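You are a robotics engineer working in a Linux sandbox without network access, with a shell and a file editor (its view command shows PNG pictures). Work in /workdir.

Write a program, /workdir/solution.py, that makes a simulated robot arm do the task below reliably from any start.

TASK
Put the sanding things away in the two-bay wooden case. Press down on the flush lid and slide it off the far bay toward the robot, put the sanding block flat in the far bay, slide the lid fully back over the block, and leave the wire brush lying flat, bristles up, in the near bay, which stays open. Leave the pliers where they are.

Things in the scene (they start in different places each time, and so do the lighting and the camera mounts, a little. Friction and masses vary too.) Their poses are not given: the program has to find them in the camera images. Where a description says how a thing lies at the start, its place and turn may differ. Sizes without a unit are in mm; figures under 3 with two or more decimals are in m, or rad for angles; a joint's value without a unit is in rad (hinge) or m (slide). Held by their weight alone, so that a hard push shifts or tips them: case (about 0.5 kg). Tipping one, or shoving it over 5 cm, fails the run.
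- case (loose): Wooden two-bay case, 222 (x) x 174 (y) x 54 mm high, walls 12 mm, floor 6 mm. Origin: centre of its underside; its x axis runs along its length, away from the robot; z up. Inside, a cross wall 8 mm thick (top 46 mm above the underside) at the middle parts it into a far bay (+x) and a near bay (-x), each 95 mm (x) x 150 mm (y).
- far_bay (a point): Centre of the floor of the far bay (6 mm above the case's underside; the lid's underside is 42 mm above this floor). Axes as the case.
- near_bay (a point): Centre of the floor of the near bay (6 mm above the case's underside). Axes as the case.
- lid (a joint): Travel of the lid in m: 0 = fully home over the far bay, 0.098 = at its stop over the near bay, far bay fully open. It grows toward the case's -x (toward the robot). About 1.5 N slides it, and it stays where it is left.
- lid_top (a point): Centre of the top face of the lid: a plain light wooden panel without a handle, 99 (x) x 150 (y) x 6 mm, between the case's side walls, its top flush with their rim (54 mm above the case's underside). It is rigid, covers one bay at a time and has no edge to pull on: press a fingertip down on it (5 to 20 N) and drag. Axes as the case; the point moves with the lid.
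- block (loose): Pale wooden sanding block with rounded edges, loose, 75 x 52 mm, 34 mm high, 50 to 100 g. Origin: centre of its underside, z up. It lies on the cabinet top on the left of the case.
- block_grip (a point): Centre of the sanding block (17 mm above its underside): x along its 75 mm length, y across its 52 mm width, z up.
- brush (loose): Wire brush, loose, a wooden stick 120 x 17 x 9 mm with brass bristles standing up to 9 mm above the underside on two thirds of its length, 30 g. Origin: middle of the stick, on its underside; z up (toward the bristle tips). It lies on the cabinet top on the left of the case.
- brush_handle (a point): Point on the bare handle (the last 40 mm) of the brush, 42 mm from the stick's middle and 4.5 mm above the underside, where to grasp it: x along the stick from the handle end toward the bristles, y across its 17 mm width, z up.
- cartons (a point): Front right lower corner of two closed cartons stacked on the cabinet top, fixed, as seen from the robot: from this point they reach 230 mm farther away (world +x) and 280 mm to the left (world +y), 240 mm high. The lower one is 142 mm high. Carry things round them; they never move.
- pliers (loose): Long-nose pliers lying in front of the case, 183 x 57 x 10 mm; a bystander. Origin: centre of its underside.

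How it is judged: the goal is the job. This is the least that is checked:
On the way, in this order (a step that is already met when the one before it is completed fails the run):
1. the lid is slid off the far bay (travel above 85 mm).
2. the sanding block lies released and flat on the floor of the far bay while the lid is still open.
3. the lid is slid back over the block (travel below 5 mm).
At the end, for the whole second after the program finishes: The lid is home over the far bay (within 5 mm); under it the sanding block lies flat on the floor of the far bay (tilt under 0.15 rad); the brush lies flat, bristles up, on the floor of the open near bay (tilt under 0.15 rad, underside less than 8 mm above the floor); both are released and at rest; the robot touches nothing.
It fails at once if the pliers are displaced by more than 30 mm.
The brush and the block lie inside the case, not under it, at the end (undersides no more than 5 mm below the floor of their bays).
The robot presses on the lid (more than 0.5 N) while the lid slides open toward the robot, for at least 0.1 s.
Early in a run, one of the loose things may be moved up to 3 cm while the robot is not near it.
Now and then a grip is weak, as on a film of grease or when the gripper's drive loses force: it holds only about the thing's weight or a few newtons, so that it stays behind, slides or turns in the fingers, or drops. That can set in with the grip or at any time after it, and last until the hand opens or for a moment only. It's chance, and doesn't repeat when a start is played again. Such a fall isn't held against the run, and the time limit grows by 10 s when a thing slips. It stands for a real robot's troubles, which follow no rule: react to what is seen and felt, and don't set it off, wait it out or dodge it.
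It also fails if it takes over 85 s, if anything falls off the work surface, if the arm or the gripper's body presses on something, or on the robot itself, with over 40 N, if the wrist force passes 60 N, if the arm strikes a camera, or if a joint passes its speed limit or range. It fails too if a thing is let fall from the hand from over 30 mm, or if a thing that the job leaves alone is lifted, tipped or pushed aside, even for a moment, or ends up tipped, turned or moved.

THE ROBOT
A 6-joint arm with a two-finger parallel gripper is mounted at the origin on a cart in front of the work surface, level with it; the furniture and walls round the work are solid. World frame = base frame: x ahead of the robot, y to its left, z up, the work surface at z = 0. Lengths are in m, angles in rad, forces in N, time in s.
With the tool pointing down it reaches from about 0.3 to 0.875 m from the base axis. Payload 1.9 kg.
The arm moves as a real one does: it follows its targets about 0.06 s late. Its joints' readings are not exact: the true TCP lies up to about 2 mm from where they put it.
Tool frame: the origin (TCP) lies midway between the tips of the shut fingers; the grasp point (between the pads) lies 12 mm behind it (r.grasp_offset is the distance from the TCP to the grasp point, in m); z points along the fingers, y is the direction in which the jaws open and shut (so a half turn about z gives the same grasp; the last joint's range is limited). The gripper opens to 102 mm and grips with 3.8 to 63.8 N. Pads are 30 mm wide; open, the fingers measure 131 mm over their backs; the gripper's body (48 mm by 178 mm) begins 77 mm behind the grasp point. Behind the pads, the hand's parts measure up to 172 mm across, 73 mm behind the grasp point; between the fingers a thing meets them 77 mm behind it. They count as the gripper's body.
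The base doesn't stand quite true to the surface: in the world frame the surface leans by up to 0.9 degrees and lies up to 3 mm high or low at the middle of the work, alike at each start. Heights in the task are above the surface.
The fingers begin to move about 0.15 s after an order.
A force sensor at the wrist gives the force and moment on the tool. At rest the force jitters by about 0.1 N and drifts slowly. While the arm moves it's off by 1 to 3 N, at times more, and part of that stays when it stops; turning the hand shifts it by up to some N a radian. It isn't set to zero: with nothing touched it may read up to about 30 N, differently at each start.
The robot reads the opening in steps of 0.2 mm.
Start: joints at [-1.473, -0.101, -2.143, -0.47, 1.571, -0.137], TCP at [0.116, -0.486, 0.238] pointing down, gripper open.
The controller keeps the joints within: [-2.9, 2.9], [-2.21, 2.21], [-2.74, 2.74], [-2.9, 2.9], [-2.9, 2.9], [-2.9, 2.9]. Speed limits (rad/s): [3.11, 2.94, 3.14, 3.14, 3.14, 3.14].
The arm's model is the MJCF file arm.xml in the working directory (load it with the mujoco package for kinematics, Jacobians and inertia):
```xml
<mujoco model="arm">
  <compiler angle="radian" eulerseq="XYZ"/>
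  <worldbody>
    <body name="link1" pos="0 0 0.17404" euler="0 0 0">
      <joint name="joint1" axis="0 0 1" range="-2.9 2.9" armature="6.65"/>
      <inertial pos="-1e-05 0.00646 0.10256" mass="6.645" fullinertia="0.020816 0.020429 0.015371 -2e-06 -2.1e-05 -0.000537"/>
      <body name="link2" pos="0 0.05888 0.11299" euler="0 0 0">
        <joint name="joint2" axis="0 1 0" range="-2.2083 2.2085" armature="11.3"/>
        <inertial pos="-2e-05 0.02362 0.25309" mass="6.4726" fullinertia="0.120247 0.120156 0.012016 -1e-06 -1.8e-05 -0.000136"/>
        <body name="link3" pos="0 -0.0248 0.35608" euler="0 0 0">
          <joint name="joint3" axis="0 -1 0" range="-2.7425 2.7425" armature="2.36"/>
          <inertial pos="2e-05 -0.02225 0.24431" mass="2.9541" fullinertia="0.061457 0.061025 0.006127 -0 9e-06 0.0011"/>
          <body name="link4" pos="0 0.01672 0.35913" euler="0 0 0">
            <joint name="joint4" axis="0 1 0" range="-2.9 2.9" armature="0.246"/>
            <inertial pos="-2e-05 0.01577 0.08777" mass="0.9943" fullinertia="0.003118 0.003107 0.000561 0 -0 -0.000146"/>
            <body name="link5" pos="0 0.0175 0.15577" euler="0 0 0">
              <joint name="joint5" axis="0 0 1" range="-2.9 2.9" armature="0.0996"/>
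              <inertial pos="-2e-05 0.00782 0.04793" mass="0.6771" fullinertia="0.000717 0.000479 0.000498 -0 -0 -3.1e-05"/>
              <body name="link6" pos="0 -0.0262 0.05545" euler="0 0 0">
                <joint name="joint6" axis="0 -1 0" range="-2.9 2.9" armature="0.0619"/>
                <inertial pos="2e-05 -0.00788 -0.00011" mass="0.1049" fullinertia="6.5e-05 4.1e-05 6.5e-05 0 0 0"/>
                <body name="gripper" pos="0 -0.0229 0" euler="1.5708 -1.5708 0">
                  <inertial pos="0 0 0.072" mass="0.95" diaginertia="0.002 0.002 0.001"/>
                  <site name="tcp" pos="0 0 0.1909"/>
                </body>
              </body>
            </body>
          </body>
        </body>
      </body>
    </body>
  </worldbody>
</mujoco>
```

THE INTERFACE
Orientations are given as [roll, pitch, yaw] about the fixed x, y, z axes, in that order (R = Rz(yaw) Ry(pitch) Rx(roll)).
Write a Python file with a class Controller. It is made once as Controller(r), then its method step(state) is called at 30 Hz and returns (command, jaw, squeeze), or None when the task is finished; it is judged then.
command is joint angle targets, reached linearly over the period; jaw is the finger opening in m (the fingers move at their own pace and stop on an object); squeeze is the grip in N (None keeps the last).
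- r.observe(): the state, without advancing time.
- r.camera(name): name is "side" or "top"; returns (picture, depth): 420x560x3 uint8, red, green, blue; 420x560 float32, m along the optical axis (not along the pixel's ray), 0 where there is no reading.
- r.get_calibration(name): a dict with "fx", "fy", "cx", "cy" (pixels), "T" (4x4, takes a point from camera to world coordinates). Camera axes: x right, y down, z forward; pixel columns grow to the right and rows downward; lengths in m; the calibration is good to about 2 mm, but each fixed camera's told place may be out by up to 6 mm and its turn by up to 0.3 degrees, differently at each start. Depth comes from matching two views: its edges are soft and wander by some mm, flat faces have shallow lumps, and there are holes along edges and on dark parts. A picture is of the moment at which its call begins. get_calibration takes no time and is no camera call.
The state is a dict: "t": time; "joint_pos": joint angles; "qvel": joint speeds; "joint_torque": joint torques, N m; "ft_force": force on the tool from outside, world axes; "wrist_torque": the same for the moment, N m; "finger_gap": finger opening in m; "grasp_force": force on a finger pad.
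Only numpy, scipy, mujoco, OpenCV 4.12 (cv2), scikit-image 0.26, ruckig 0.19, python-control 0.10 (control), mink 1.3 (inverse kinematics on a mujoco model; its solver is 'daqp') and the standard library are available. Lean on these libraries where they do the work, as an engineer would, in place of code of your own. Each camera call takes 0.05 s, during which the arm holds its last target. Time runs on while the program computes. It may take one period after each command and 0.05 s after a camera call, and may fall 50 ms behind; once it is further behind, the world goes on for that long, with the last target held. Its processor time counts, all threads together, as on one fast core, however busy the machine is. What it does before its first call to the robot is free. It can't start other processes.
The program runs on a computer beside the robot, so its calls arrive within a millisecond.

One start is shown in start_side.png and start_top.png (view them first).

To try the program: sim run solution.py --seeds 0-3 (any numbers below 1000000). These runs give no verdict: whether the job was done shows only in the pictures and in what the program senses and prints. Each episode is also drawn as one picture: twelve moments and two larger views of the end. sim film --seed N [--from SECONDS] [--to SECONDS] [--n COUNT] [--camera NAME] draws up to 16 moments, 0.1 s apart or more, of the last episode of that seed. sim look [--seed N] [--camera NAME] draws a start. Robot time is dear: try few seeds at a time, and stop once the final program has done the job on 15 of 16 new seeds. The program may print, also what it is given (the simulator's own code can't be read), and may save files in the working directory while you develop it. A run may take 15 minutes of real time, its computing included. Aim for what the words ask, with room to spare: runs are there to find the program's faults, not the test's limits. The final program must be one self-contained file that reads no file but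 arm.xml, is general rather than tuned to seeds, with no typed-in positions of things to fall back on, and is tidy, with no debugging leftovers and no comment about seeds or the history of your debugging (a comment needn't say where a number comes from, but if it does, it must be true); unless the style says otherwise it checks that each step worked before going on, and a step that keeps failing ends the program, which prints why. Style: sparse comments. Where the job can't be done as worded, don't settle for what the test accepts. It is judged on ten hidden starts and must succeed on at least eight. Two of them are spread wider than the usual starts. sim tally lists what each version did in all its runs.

View /workdir/start_side.png

View /workdir/start_top.png

```bash
cd /workdir; ls -la; sim --help; sim run --help; sim film --help; sim look --help; nproc; python -V; python -c "import matplotlib; print(matplotlib.__version__)"
```

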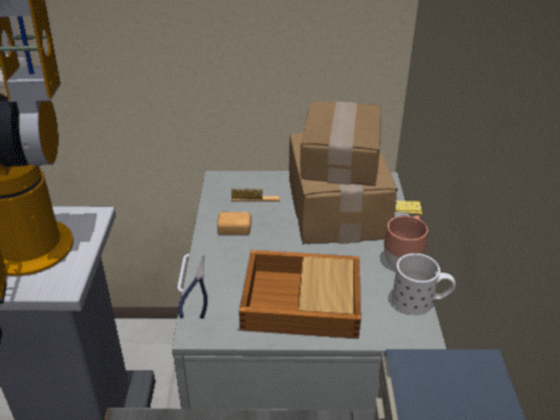

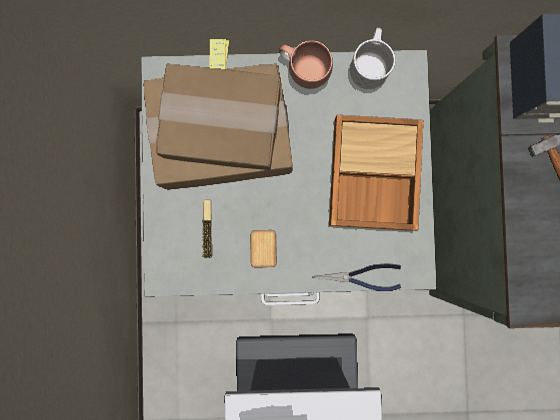

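```text
total 680
drwxr-xr-x  3 agent agent   4096 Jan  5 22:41 .
drwxr-xr-x 23 root  root    4096 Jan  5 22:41 ..
-rw-r--r--  1 agent agent   2091 Jan  1  1970 arm.xml
drwxr-xr-x  2 agent agent   4096 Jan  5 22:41 pics
-rw-r--r--  1 agent agent 363614 Jan  1  1970 start_side.png
-rw-r--r--  1 agent agent 312662 Jan  1  1970 start_top.png
usage: sim [-h] {run,look,film,tally} ...

positional arguments:
  {run,look,film,tally}

options:
  -h, --help            show this help message and exit
usage: sim run [-h] [--seeds SEEDS] [--film] program

positional arguments:
  program

options:
  -h, --help     show this help message and exit
  --seeds SEEDS
  --film
usage: sim film [-h] [--seed SEED] [--from START] [--to STOP] [--n N]
                [--camera CAMERA]

options:
  -h, --help       show this help message and exit
  --seed SEED
  --from START
  --to STOP
  --n N
  --camera CAMERA
usage: sim look [-h] [--seed SEED] [--camera CAMERA]

options:
  -h, --help       show this help message and exit
  --seed SEED
  --camera CAMERA
4
Python 3.13.15
3.11.2
```

```bash
cd /workdir; ls -la . pics; mkdir -p data; cat > probe.py <<'E'
import numpy as np, glob, pickle, time
class Controller:
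    def __init__(s, r): s.r=r
    def step(s, st):
        r=s.r; d={'state':st}
        for n in ('top','side'):
            d[n]=[r.camera(n) for _ in range(4)]; d[n+'_cal']=r.get_calibration(n)
        f='data/p%d.pkl'%time.time_ns()
        pickle.dump(d,open(f,'wb')); print(f, r.grasp_offset, st, d['top_cal'], d['side_cal'])
        return None
E
time sim run probe.py --seeds 0-1; sim tally; ls data pics
```

```text
.:
total 684
drwxr-xr-x  4 agent agent   4096 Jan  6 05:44 .
drwxr-xr-x 23 root  root    4096 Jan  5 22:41 ..
drwxr-xr-x  3 agent agent   4096 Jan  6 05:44 .config
-rw-r--r--  1 agent agent   2091 Jan  1  1970 arm.xml
drwxr-xr-x  2 agent agent   4096 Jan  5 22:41 pics
-rw-r--r--  1 agent agent 363614 Jan  1  1970 start_side.png
-rw-r--r--  1 agent agent 312662 Jan  1  1970 start_top.png

pics:
total 8
drwxr-xr-x 2 agent agent 4096 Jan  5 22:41 .
drwxr-xr-x 4 agent agent 4096 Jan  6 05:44 ..
seed 0: ran (1.7 s)
  peaks (forces smoothed over 0.04 s; joint_speed as a share of its limit): {'wrist_N': 0.02, 'joint_speed': 0.0}
  printed:
    data/p1799214811945214145.pkl 0.0115 {'t': 0.0, 'joint_pos': array([-1.47301272, -0.10128936, -2.14260702, -0.46979169,  1.57080134,
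           -0.13703259]), 'qvel': array([ 0.00065572, -0.00014823, -0.00075833,  0.00021067, -0.00057911,
           -0.00012905]), 'joint_torque': array([ 1.45116681e-02, -1.89026245e+01,  2.10727031e+01, -4.50132030e+00,
           -6.29543238e-03,  4.52070767e-03]), 'ft_force': array([ 2.9501455 ,  5.49984656, -9.20137701]), 'wrist_torque': array([ 0.19179417, -0.01293078,  0.05469886]), 'grasp_force': 0.0, 'finger_gap': 0.10203000000000001} {'fx': 666.7809852025407, 'fy': 666.7809852025407, 'cx': 283.4172869197169, 'cy': 198.74692798485697, 'T': array([[ 0.00266982, -0.99790976,  0.06456765,  0.45627569],
           [-0.99996452, -0.00318   , -0.00779998,  0.07340977],
           [ 0.00798901, -0.06454453, -0.99788285,  1.37267342],
           [ 0.        ,  0.        ,  0.        ,  1.        ]])} {'fx': 611.9626783839441, 'fy': 611.9626783839441, 'cx': 276.48571913522545, 'cy': 205.52579644221314, 'T': array([[ 0.99986019, -0.00809878, -0.01462924,  0.54039478],
           [ 0.00688377, -0.5979458 ,  0.80150698, -1.0094242 ],
           [-0.01523872, -0.80149562, -0.59780645,  0.84330692],
           [ 0.        ,  0.        ,  0.        ,  1.        ]])}
seed 1: ran (1.7 s)
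  peaks (forces smoothed over 0.04 s; joint_speed as a share of its limit): {'wrist_N': 0.02, 'joint_speed': 0.0}
  printed:
    data/p1799214811711506867.pkl 0.0115 {'t': 0.0, 'joint_pos': array([-1.47299751, -0.10127542, -2.14262823, -0.46980683,  1.57080563,
           -0.13699236]), 'qvel': array([ 3.43568769e-05,  2.89793133e-04, -6.25804317e-04,  5.47237209e-04,
            1.14995966e-03,  6.54968657e-04]), 'joint_torque': array([ 1.69723889e-02, -1.89175045e+01,  2.10783194e+01, -4.49963513e+00,
            6.24385273e-03,  1.05488004e-02]), 'ft_force': array([ 0.77195946, -5.36460938, -2.37597621]), 'wrist_torque': array([ 0.02077805, -0.00057325,  0.02181226]), 'grasp_force': 0.0, 'finger_gap': 0.10203000000000001} {'fx': 666.7809852025407, 'fy': 666.7809852025407, 'cx': 283.4172869197169, 'cy': 198.74692798485697, 'T': array([[-0.01934245, -0.99901248,  0.03999921,  0.45606832],
           [-0.99973813,  0.01883619, -0.01299499,  0.06269038],
           [ 0.01222872, -0.04024009, -0.99911521,  1.36825815],
           [ 0.        ,  0.        ,  0.        ,  1.        ]])} {'fx': 611.9626783839441, 'fy': 611.9626783839441, 'cx': 276.48571913522545, 'cy': 205.52579644221314, 'T': array([[ 0.99956776,  0.01347613, -0.02612833,  0.55789149],
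           [ 0.0288365 , -0.62243419,  0.78214074, -1.00428232],
           [-0.00572293, -0.78255611, -0.62255375,  0.86654136],
           [ 0.        ,  0.        ,  0.        ,  1.        ]])}
2 run
version 1, probe.py: 2 runs, on seeds 0-1; peak wrist force 0 N, highest fall 0 mm, largest shift of a thing to be left alone 0 mm
The program as it stands hasn't run.
data:
p1799214811711506867.pkl
p1799214811945214145.pkl

pics:

real	0m10.111s
user	0m0.045s
sys	0m0.005s
```

```bash
cd /workdir; mv data/p1799214811945214145.pkl data/s0.pkl; mv data/p1799214811711506867.pkl data/s1.pkl; sim run probe.py --seeds 2-11 > out.txt; i=2; for f in $(grep -o 'data/p[0-9]*.pkl' out.txt); do mv $f data/s$i.pkl; i=$((i+1)); done; ls data
cat > v.py <<'E'
import pickle,cv2,numpy as np
ims=[pickle.load(open(f'data/s{i}.pkl','rb'))['top'][0][0][10:340,100:480] for i in range(12)]
cv2.imwrite('pics/all.png',np.vstack([np.hstack(ims[i:i+4]) for i in (0,4,8)])[...,::-1])
import matplotlib.pyplot as plt
d=pickle.load(open('data/s0.pkl','rb'))
f,a=plt.subplots(2,2,figsize=(18,16))
for k,n in enumerate(('top','side')):
    c=d[n+'_cal'];im,z=d[n][0]
    v,u=np.indices(z.shape);P=np.stack([(u-c['cx'])/c['fx']*z,(v-c['cy'])/c['fy']*z,z],-1)@c['T'][:3,:3].T+c['T'][:3,3]
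    h=np.where(z>0,P[...,2],np.nan)
    a[k,0].imshow(im);a[k,1].imshow(h,vmin=-.015,vmax=.065,cmap='turbo')
    for x in a[k]: x.set_xlim(130,460);x.set_ylim(*((320,20) if k==0 else (380,80)))
    zs=np.array([x[1] for x in d[n]]);m=(zs>0).all(0)&(abs(h)<.01);print(np.median(zs.std(0)[m]))
plt.tight_layout();plt.savefig('pics/d.png',dpi=90)
E
python v.py
```

View /workdir/pics/all.png

View /workdir/pics/d.png

```text
s0.pkl
s1.pkl
s10.pkl
s11.pkl
s2.pkl
s3.pkl
s4.pkl
s5.pkl
s6.pkl
s7.pkl
s8.pkl
s9.pkl
0.0026079742
0.0025584241
```

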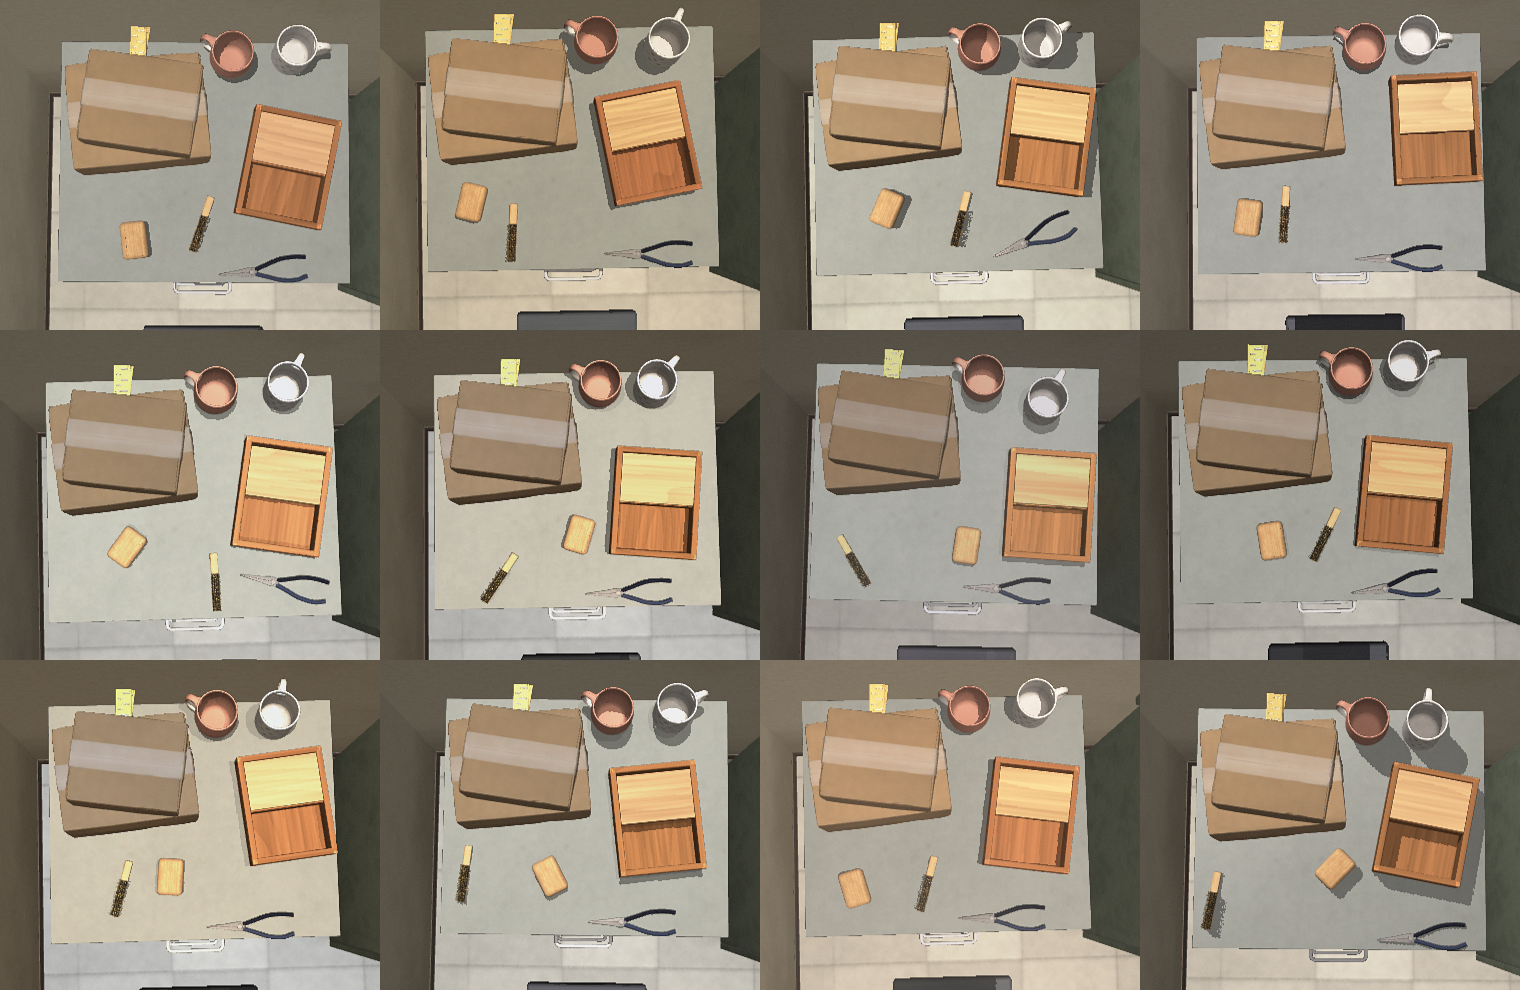

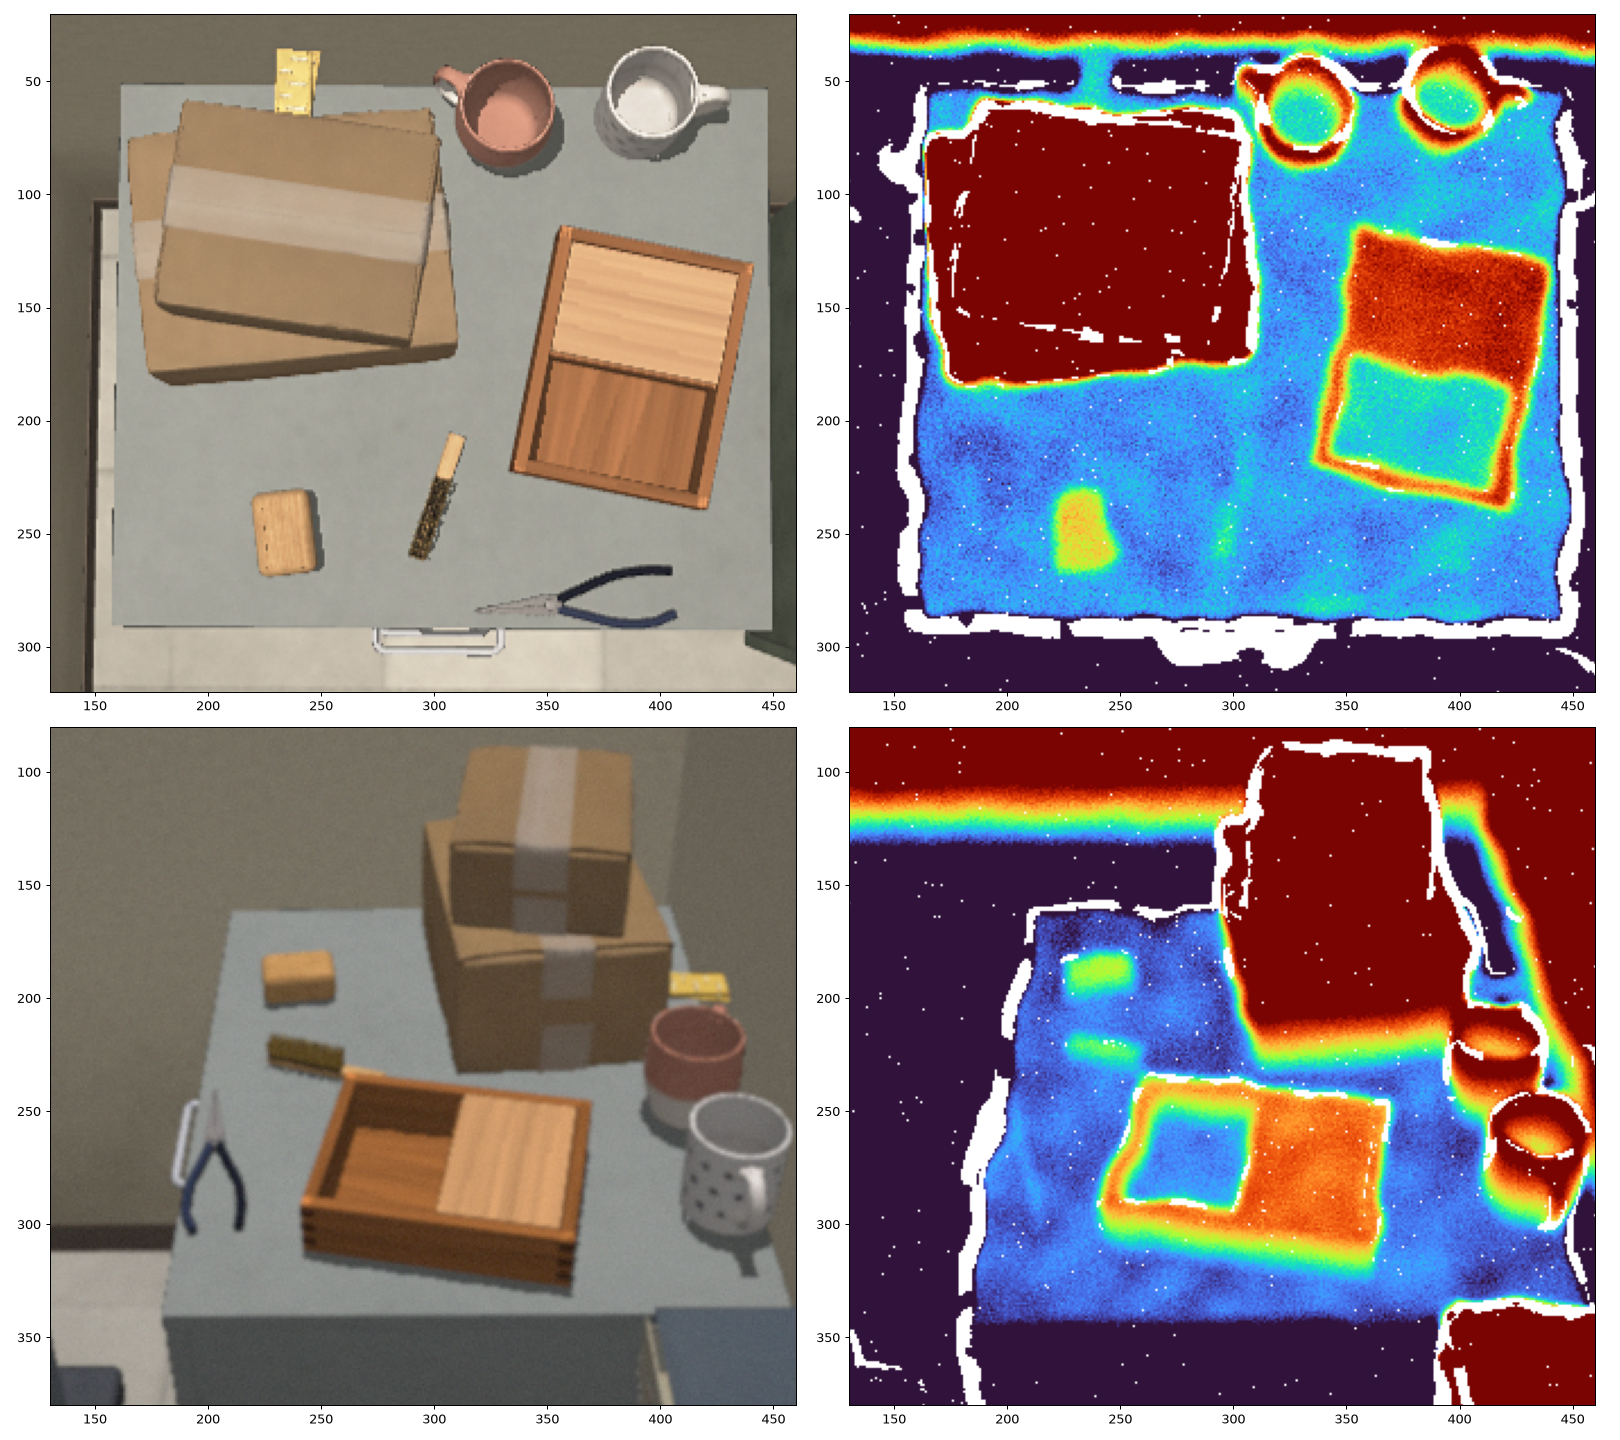

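```bash
cd /workdir; cat > v.py <<'E'
import pickle,cv2,numpy as np
import matplotlib.pyplot as plt
def cloud(d,n):
    c=d[n+'_cal'];z=np.median([x[1] for x in d[n]],0);im=d[n][0][0]
    v,u=np.indices(z.shape);P=np.stack([(u-c['cx'])/c['fx']*z,(v-c['cy'])/c['fy']*z,z],-1)@c['T'][:3,:3].T+c['T'][:3,3]
    return P[z>0],im[z>0]
for i in range(12):
    d=pickle.load(open(f'data/s{i}.pkl','rb'));o=[]
    for n in('top','side'):
        P,_=cloud(d,n);Q=P[(abs(P[:,2])<.02)&(P[:,0]>.3)&(P[:,0]<.75)&(abs(P[:,1]-.03)<.27)]
        for k in range(5):
            A=np.c_[Q[:,:2]-[.5,0],np.ones(len(Q))];w=np.linalg.lstsq(A,Q[:,2])[0];e=A@w-Q[:,2];Q=Q[abs(e)<2.2*e.std()]
        o+=list(w*1000)
    print(i,np.round(o,1), d['top_cal']['T'][:3,3].round(3))
d=pickle.load(open('data/s2.pkl','rb'))
f,a=plt.subplots(2,2,figsize=(18,16))
P,C=map(np.vstack,zip(cloud(d,'top'),cloud(d,'side')));m=(P[:,2]>-.1);o=np.argsort(P[m,2]);P=P[m][o];C=C[m][o]
a[0,0].scatter(P[:,0],P[:,1],c=C/255,s=2);plt.colorbar(a[0,1].scatter(P[:,0],P[:,1],c=P[:,2],s=2,cmap='turbo',vmax=.3))
for x in a[0]:x.set_aspect(1);x.grid();x.set_xlim(-.1,1);x.set_ylim(-.6,.5)
a[1,0].imshow(d['top'][0][0][180:290,200:330]);a[1,1].imshow(d['side'][0][0][160:270,180:310])
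plt.tight_layout();plt.savefig('pics/d.png',dpi=90)
E
python v.py
```

View /workdir/pics/d.png

```text
0 [  1.6 -11.    1.6   3.1  -6.8  -4.7] [0.456 0.073 1.373]
1 [  7.6  -7.6  -7.6   6.  -13.1  -4.2] [0.456 0.063 1.368]
2 [  8.8 -11.1  -5.6  20.3  -3.8   1.4] [0.442 0.055 1.397]
3 [  5.9 -11.7  -0.3  20.4 -15.5  -7.9] [0.458 0.055 1.392]
4 [  4.4 -10.4  -3.    6.   -6.2  -2.1] [0.458 0.061 1.365]
5 [  2.8 -11.8  -0.6   1.9 -12.    0.4] [0.433 0.061 1.395]
6 [  1.6 -11.8   2.6   8.6  -7.9  -1.7] [0.44  0.043 1.396]
7 [  8.2  -7.1  -2.   -2.7 -17.1  -0.8] [0.457 0.072 1.365]
8 [ 11.2 -10.1  -4.2  20.1  -8.8  -2.8] [0.431 0.068 1.387]
9 [  5.1 -10.6   3.3   0.2   0.4  -0.2] [0.43  0.056 1.392]
10 [ 3.  -6.7 -4.3 -0.6 -6.1 -0.4] [0.445 0.058 1.399]
11 [  3.3 -11.6  -6.6   6.8  -5.9   2.5] [0.434 0.06  1.366]
```

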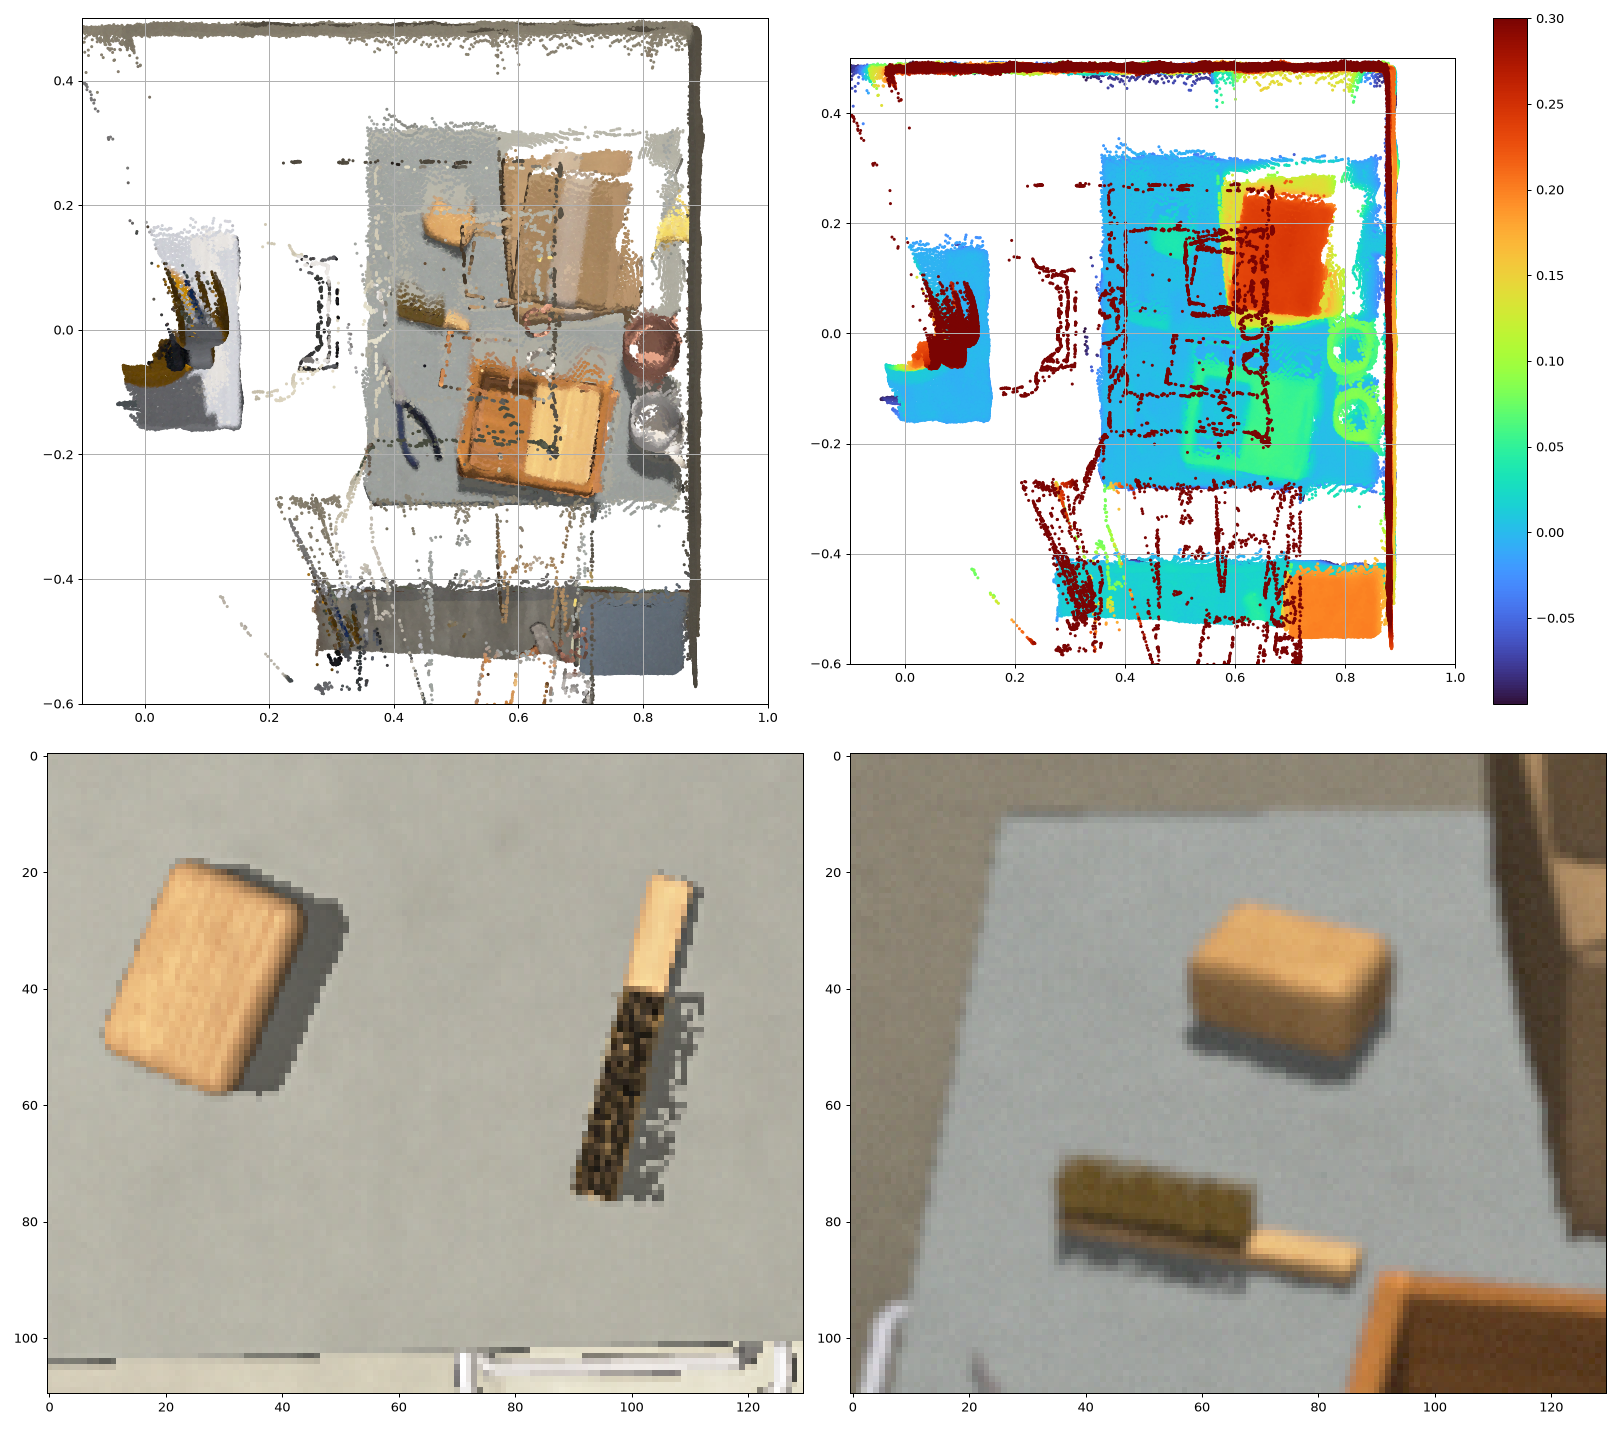

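```bash
cd /workdir; cat > probe2.py <<'E'
import numpy as np, pickle, time, mujoco
from scipy.spatial.transform import Rotation as Ro
def down(yaw,tilt=0): return Ro.from_euler('z',yaw)*Ro.from_euler('y',np.pi-tilt)
class Controller:
    def __init__(s, r):
        s.r=r; s.m=mujoco.MjModel.from_xml_path('arm.xml'); s.d=mujoco.MjData(s.m); s.g=s.run(); s.jaw=0.; s.log=[]
    def fk(s,q):
        s.d.qpos[:]=q; mujoco.mj_kinematics(s.m,s.d); mujoco.mj_comPos(s.m,s.d)
        return s.d.site_xpos[0].copy(), Ro.from_matrix(s.d.site_xmat[0].reshape(3,3))
    def ik(s,p,R):
        q=s.q.copy();J=np.zeros((6,6))
        for _ in range(5):
            a,b=s.fk(q); mujoco.mj_jacSite(s.m,s.d,J[:3],J[3:],0)
            q+=np.linalg.solve(J.T@J+1e-6*np.eye(6),J.T@np.r_[p-a,(R*b.inv()).as_rotvec()])
        return q
    def move(s,p,R,T):
        a,b=s.fk(s.q);w=(R*b.inv()).as_rotvec()
        for u in np.linspace(0,1,int(T*30)):
            u=u**3*(10-15*u+6*u*u); s.q=s.ik(a+(p-a)*u,Ro.from_rotvec(w*u)*b); yield
        for _ in range(10): yield
    def run(s):
        s.q=s.st['joint_pos'].copy(); print(s.fk(s.q)[1].as_matrix().round(2)); out=[]
        def snap():
            d={'state':s.st,'tcp':s.fk(s.st['joint_pos'])}
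            for n in('top','side'): d[n]=[s.r.camera(n) for _ in range(2)]; d[n+'_cal']=s.r.get_calibration(n)
            out.append(d);print(s.q.round(2),s.st['ft_force'].round(2),(s.fk(s.q)[0]-d['tcp'][0]).round(4))
        snap()
        for p,R,T,j in [([.42,-.2,.2],down(0),2.5,0),([.5,0,.12],down(0),1.5,0),([.5,0,.10],down(0,.9),2,0),([.5,0,.10],down(0,.9),.7,.05),([.55,-.17,.12],down(-1.57),2.5,.1),([.3,-.33,.2],down(-.8),2,.1)]:
            s.jaw=j; yield from s.move(np.array(p),R,T); snap()
        pickle.dump((out,s.log),open('data/g.pkl','wb'))
    def step(s, st):
        s.st=st; s.log.append(st)
        try: next(s.g)
        except StopIteration: return None
        return s.q,s.jaw,20
E
python - <<'E'
import probe2,numpy as np
c=probe2.Controller(None);c.q=np.array([-1.473, -0.101, -2.143, -0.47, 1.571, -0.137]);print(c.fk(c.q)[1].as_matrix().round(2))
d=probe2.down
for p,R in [([.42,-.2,.2],d(0)),([.5,0,.12],d(0)),([.5,0,.1],d(0,.9)),([.55,-.17,.12],d(-1.57)),([.3,-.33,.2],d(-.8))]:
    list(c.move(np.array(p),R,2));print(c.q.round(2), c.d.xpos[3:].round(2).tolist())
E
```

```text
[[ 0.23 -0.97  0.  ]
 [-0.97 -0.23  0.  ]
 [-0.   -0.   -1.  ]]
[-0.59 -0.14 -2.3  -0.59  1.57  2.55] [[-0.02, 0.06, 0.64], [0.23, -0.1, 0.44], [0.37, -0.17, 0.44], [0.42, -0.2, 0.41], [0.42, -0.2, 0.39]]
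[-0.14  0.16 -2.3  -0.89  1.57  3.  ] [[0.06, 0.03, 0.64], [0.29, 0.01, 0.36], [0.45, 0.01, 0.36], [0.5, -0.0, 0.33], [0.5, 0.0, 0.31]]
[-0.22  1.24 -2.38 -2.94  1.74  3.  ] [[0.34, -0.04, 0.4], [0.18, 0.01, 0.09], [0.28, 0.01, 0.21], [0.33, -0.0, 0.23], [0.35, 0.0, 0.22]]
[-0.42  0.33 -2.06 -0.82  1.57  4.29] [[0.12, -0.02, 0.62], [0.35, -0.1, 0.36], [0.5, -0.15, 0.36], [0.55, -0.17, 0.33], [0.55, -0.17, 0.31]]
[-0.99 -0.2  -2.35 -0.58  1.57  2.95] [[-0.01, 0.08, 0.64], [0.17, -0.16, 0.44], [0.27, -0.28, 0.44], [0.3, -0.33, 0.41], [0.3, -0.33, 0.39]]
```

```bash
cd /workdir; python - <<'E'
s=open('probe2.py').read()
s=s.replace("Ro.from_euler('z',yaw)*Ro.from_euler('y',np.pi-tilt)","Ro.from_euler('xyz',[np.pi,tilt,yaw])")
a=s.index("[([.42");b=s.index(":\n",a)
s=s[:a]+"[([.33,-.33,.2],down(-.8),1.6,0),([.46,-.12,.13],down(-1.57,-.8),2,0),([.46,-.06,.13],down(-1.57,.8),2.5,0),([.46,-.06,.13],down(-1.57,.8),.7,.05),([.48,-.1,.13],down(0),2,.1),([.55,-.17,.12],down(-1.57),2,.03)]"+s[b:]
open('probe2.py','w').write(s)
E
sim run probe2.py --seeds 0; cat > v.py <<'E'
import pickle,cv2,numpy as np
o,l=pickle.load(open('data/g.pkl','rb'))
ims=[d[n][0][0] for n in('top','side') for d in o[1:]]
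cv2.imwrite('pics/all.png',np.vstack([np.hstack(ims[i:i+3]) for i in (0,6,3,9)])[...,::-1])
import matplotlib.pyplot as plt
f,a=plt.subplots(3,figsize=(14,9));t=[s['t'] for s in l]
for x,k in zip(a,('ft_force','wrist_torque','finger_gap')): x.plot(t,[s[k]-l[0][k] for s in l]);x.grid()
plt.savefig('pics/d.png')
E
python v.py
```

View /workdir/pics/all.png

View /workdir/pics/d.png

```text
seed 0: ran (15.62 s, 0.12 s of it while the program computed)
  peaks (forces smoothed over 0.04 s; joint_speed as a share of its limit): {'wrist_N': 0.75, 'joint_speed': 0.5}
  printed:
    [[ 0.23 -0.97 -0.  ]
     [-0.97 -0.23  0.  ]
     [-0.   -0.   -1.  ]]
    [-1.47 -0.1  -2.14 -0.47  1.57 -0.14] [ 2.95  5.5  -9.2 ] [0. 0. 0.]
    [-0.93 -0.14 -2.3  -0.59  1.57 -0.13] [-0.17  5.56 -9.64] [ 0.0001  0.0001 -0.0002]
    [-0.04  0.33 -2.44 -1.23  0.77  1.52] [  4.08   2.86 -13.26] [ 0.     -0.     -0.0002]
    [-0.6   0.16 -2.12 -0.19  2.2   0.79] [ 4.39  3.86 -5.41] [-0.      0.0001 -0.0002]
    [-0.6   0.16 -2.12 -0.19  2.2   0.79] [ 4.37  3.9  -5.29] [ 0. -0.  0.]
    [-0.35  0.11 -2.32 -0.86  1.57 -0.35] [-3.9   2.2  -9.69] [-0.0001 -0.      0.    ]
    [-0.42  0.33 -2.06 -0.82  1.57  1.15] [ 4.15  5.33 -9.14] [ 0.     -0.0001  0.0001]
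seed 0 drawn, picture: /workdir/pics/film_13_0.png
1 run
```

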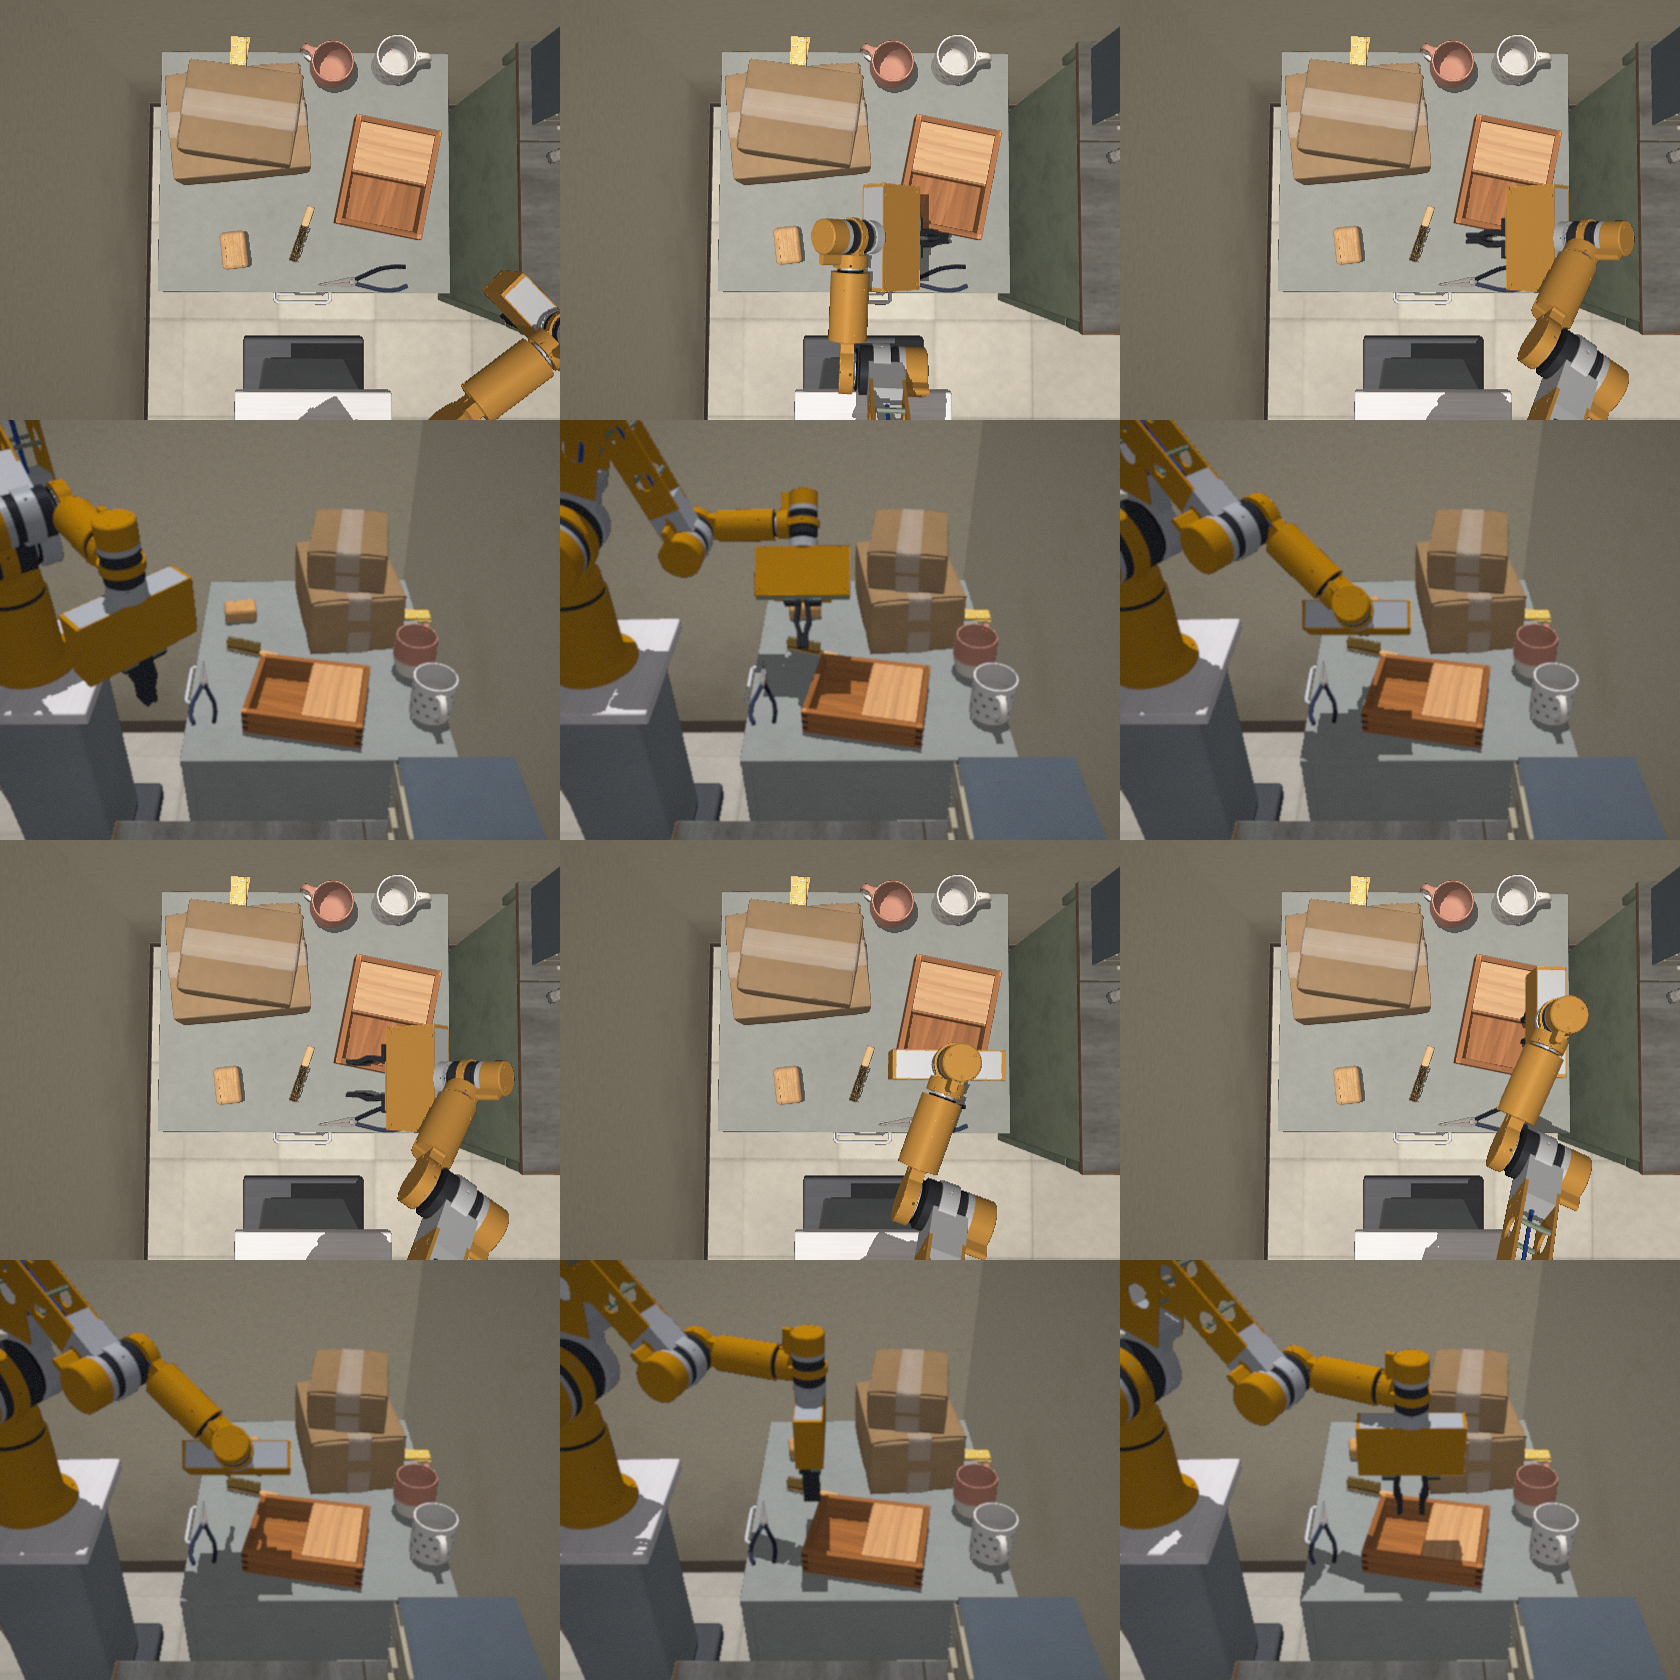

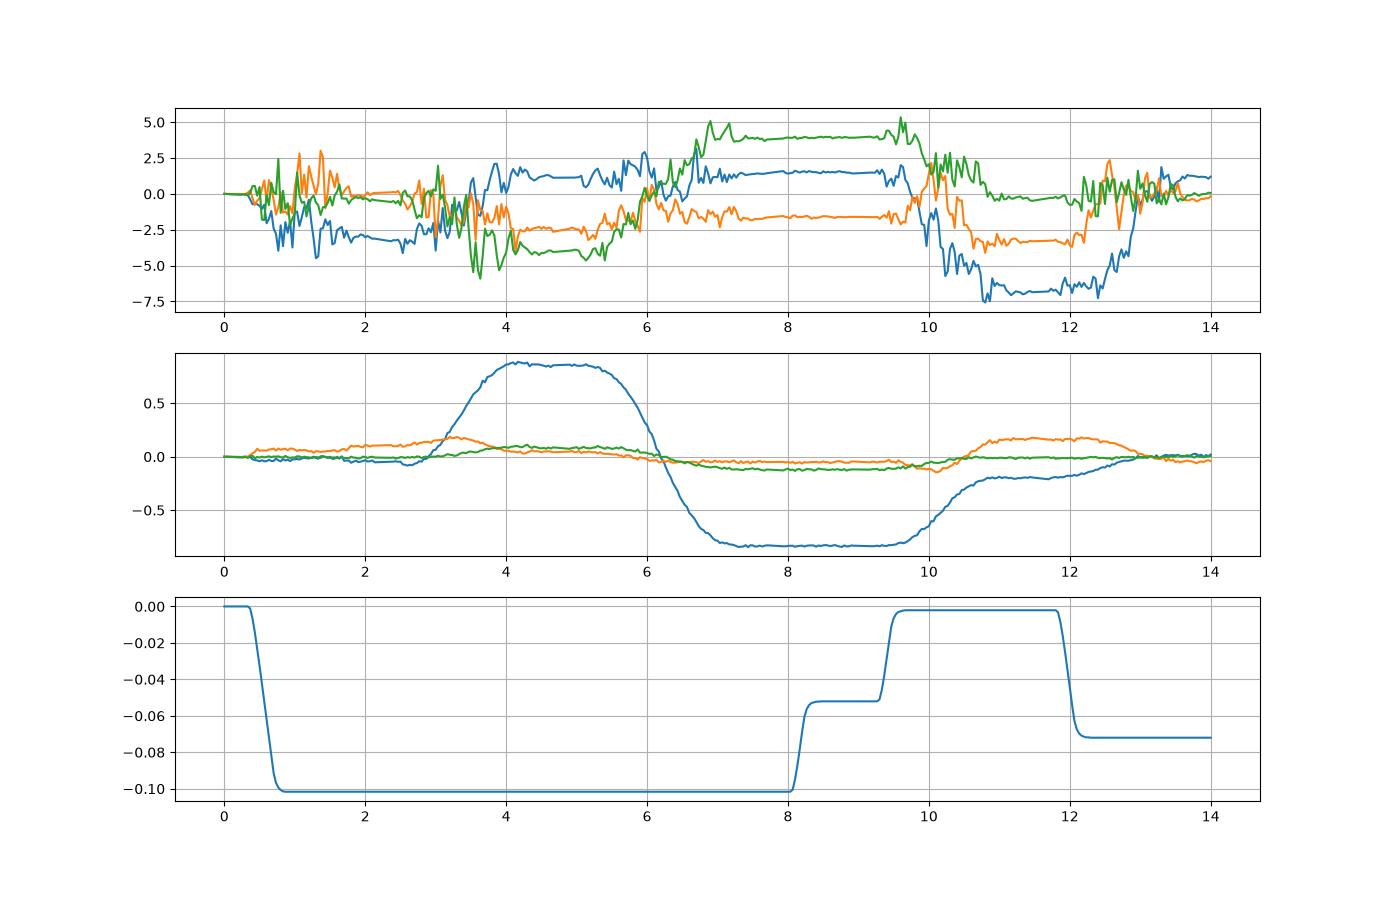

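```bash
cd /workdir; cat > v.py <<'E'
import pickle,cv2,numpy as np
import matplotlib.pyplot as plt
o,l=pickle.load(open('data/g.pkl','rb'))
f,a=plt.subplots(3,3,figsize=(19,16));a=a.ravel()
def proj(c,P):
    Q=(P-c['T'][:3,3])@c['T'][:3,:3];return (Q[...,:2]/Q[...,2:]*c['fx']+[c['cx'],c['cy']]).astype('f4')
def show(ax,d,n,fn,ext):
    p,R=d['tcp'];U,V=np.meshgrid(np.arange(ext[0],ext[1],.5),np.arange(ext[2],ext[3],.5))
    P=np.stack(fn(U,V),-1)/1000@R.as_matrix().T+p
    ax.imshow(cv2.remap(d[n][0][0],proj(d[n+'_cal'],P),None,1),extent=ext,origin='lower');ax.minorticks_on()
d=o[5];c=d['top_cal'];im,z=d['top'][0];v,u=np.indices(z.shape);P=np.stack([(u-c['cx'])/c['fx']*z,(v-c['cy'])/c['fy']*z,z],-1)@c['T'][:3,:3].T+c['T'][:3,3]
Q=(P-d['tcp'][0])@d['tcp'][1].as_matrix();m=(abs(Q[...,0])<.012)&(abs(abs(Q[...,1])-.065)<.01)&(z>0)&(P[...,2]>.2);print(np.percentile(Q[m][:,2],[10,50,90]))
show(a[0],o[5],'top',lambda U,V:(V,U,U*0-165),(-110,110,-60,60))
show(a[1],o[6],'side',lambda U,V:(U*0+24,U,-V),(-110,110,-20,220))
show(a[2],o[3],'top',lambda U,V:(U*0,U,-V),(-60,60,-30,100))
show(a[3],o[2],'side',lambda U,V:(U*0,U,-V),(-110,110,-20,220))
show(a[4],o[5],'side',lambda U,V:(U,U*0+89,-V),(-110,110,-20,220))
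for k,s in enumerate((0,11)):
    im=pickle.load(open(f'data/s{s}.pkl','rb'))['top'][0][0].astype('f4')
    im=im/np.median(im[200:280,200:330].reshape(-1,3),0);im=cv2.GaussianBlur(im,(0,0),.7)[90:300,150:460]
    h=cv2.cvtColor(im,cv2.COLOR_RGB2HSV)
    plt.colorbar(a[5+2*k].imshow(h[...,0],vmin=10,vmax=50,cmap='turbo'));plt.colorbar(a[6+2*k].imshow(h[...,1],cmap='turbo'))
plt.tight_layout();plt.savefig('pics/d.png',dpi=90)
E
python v.py
```

View /workdir/pics/d.png

```text
[-0.19597886 -0.19260703 -0.18865482]
```

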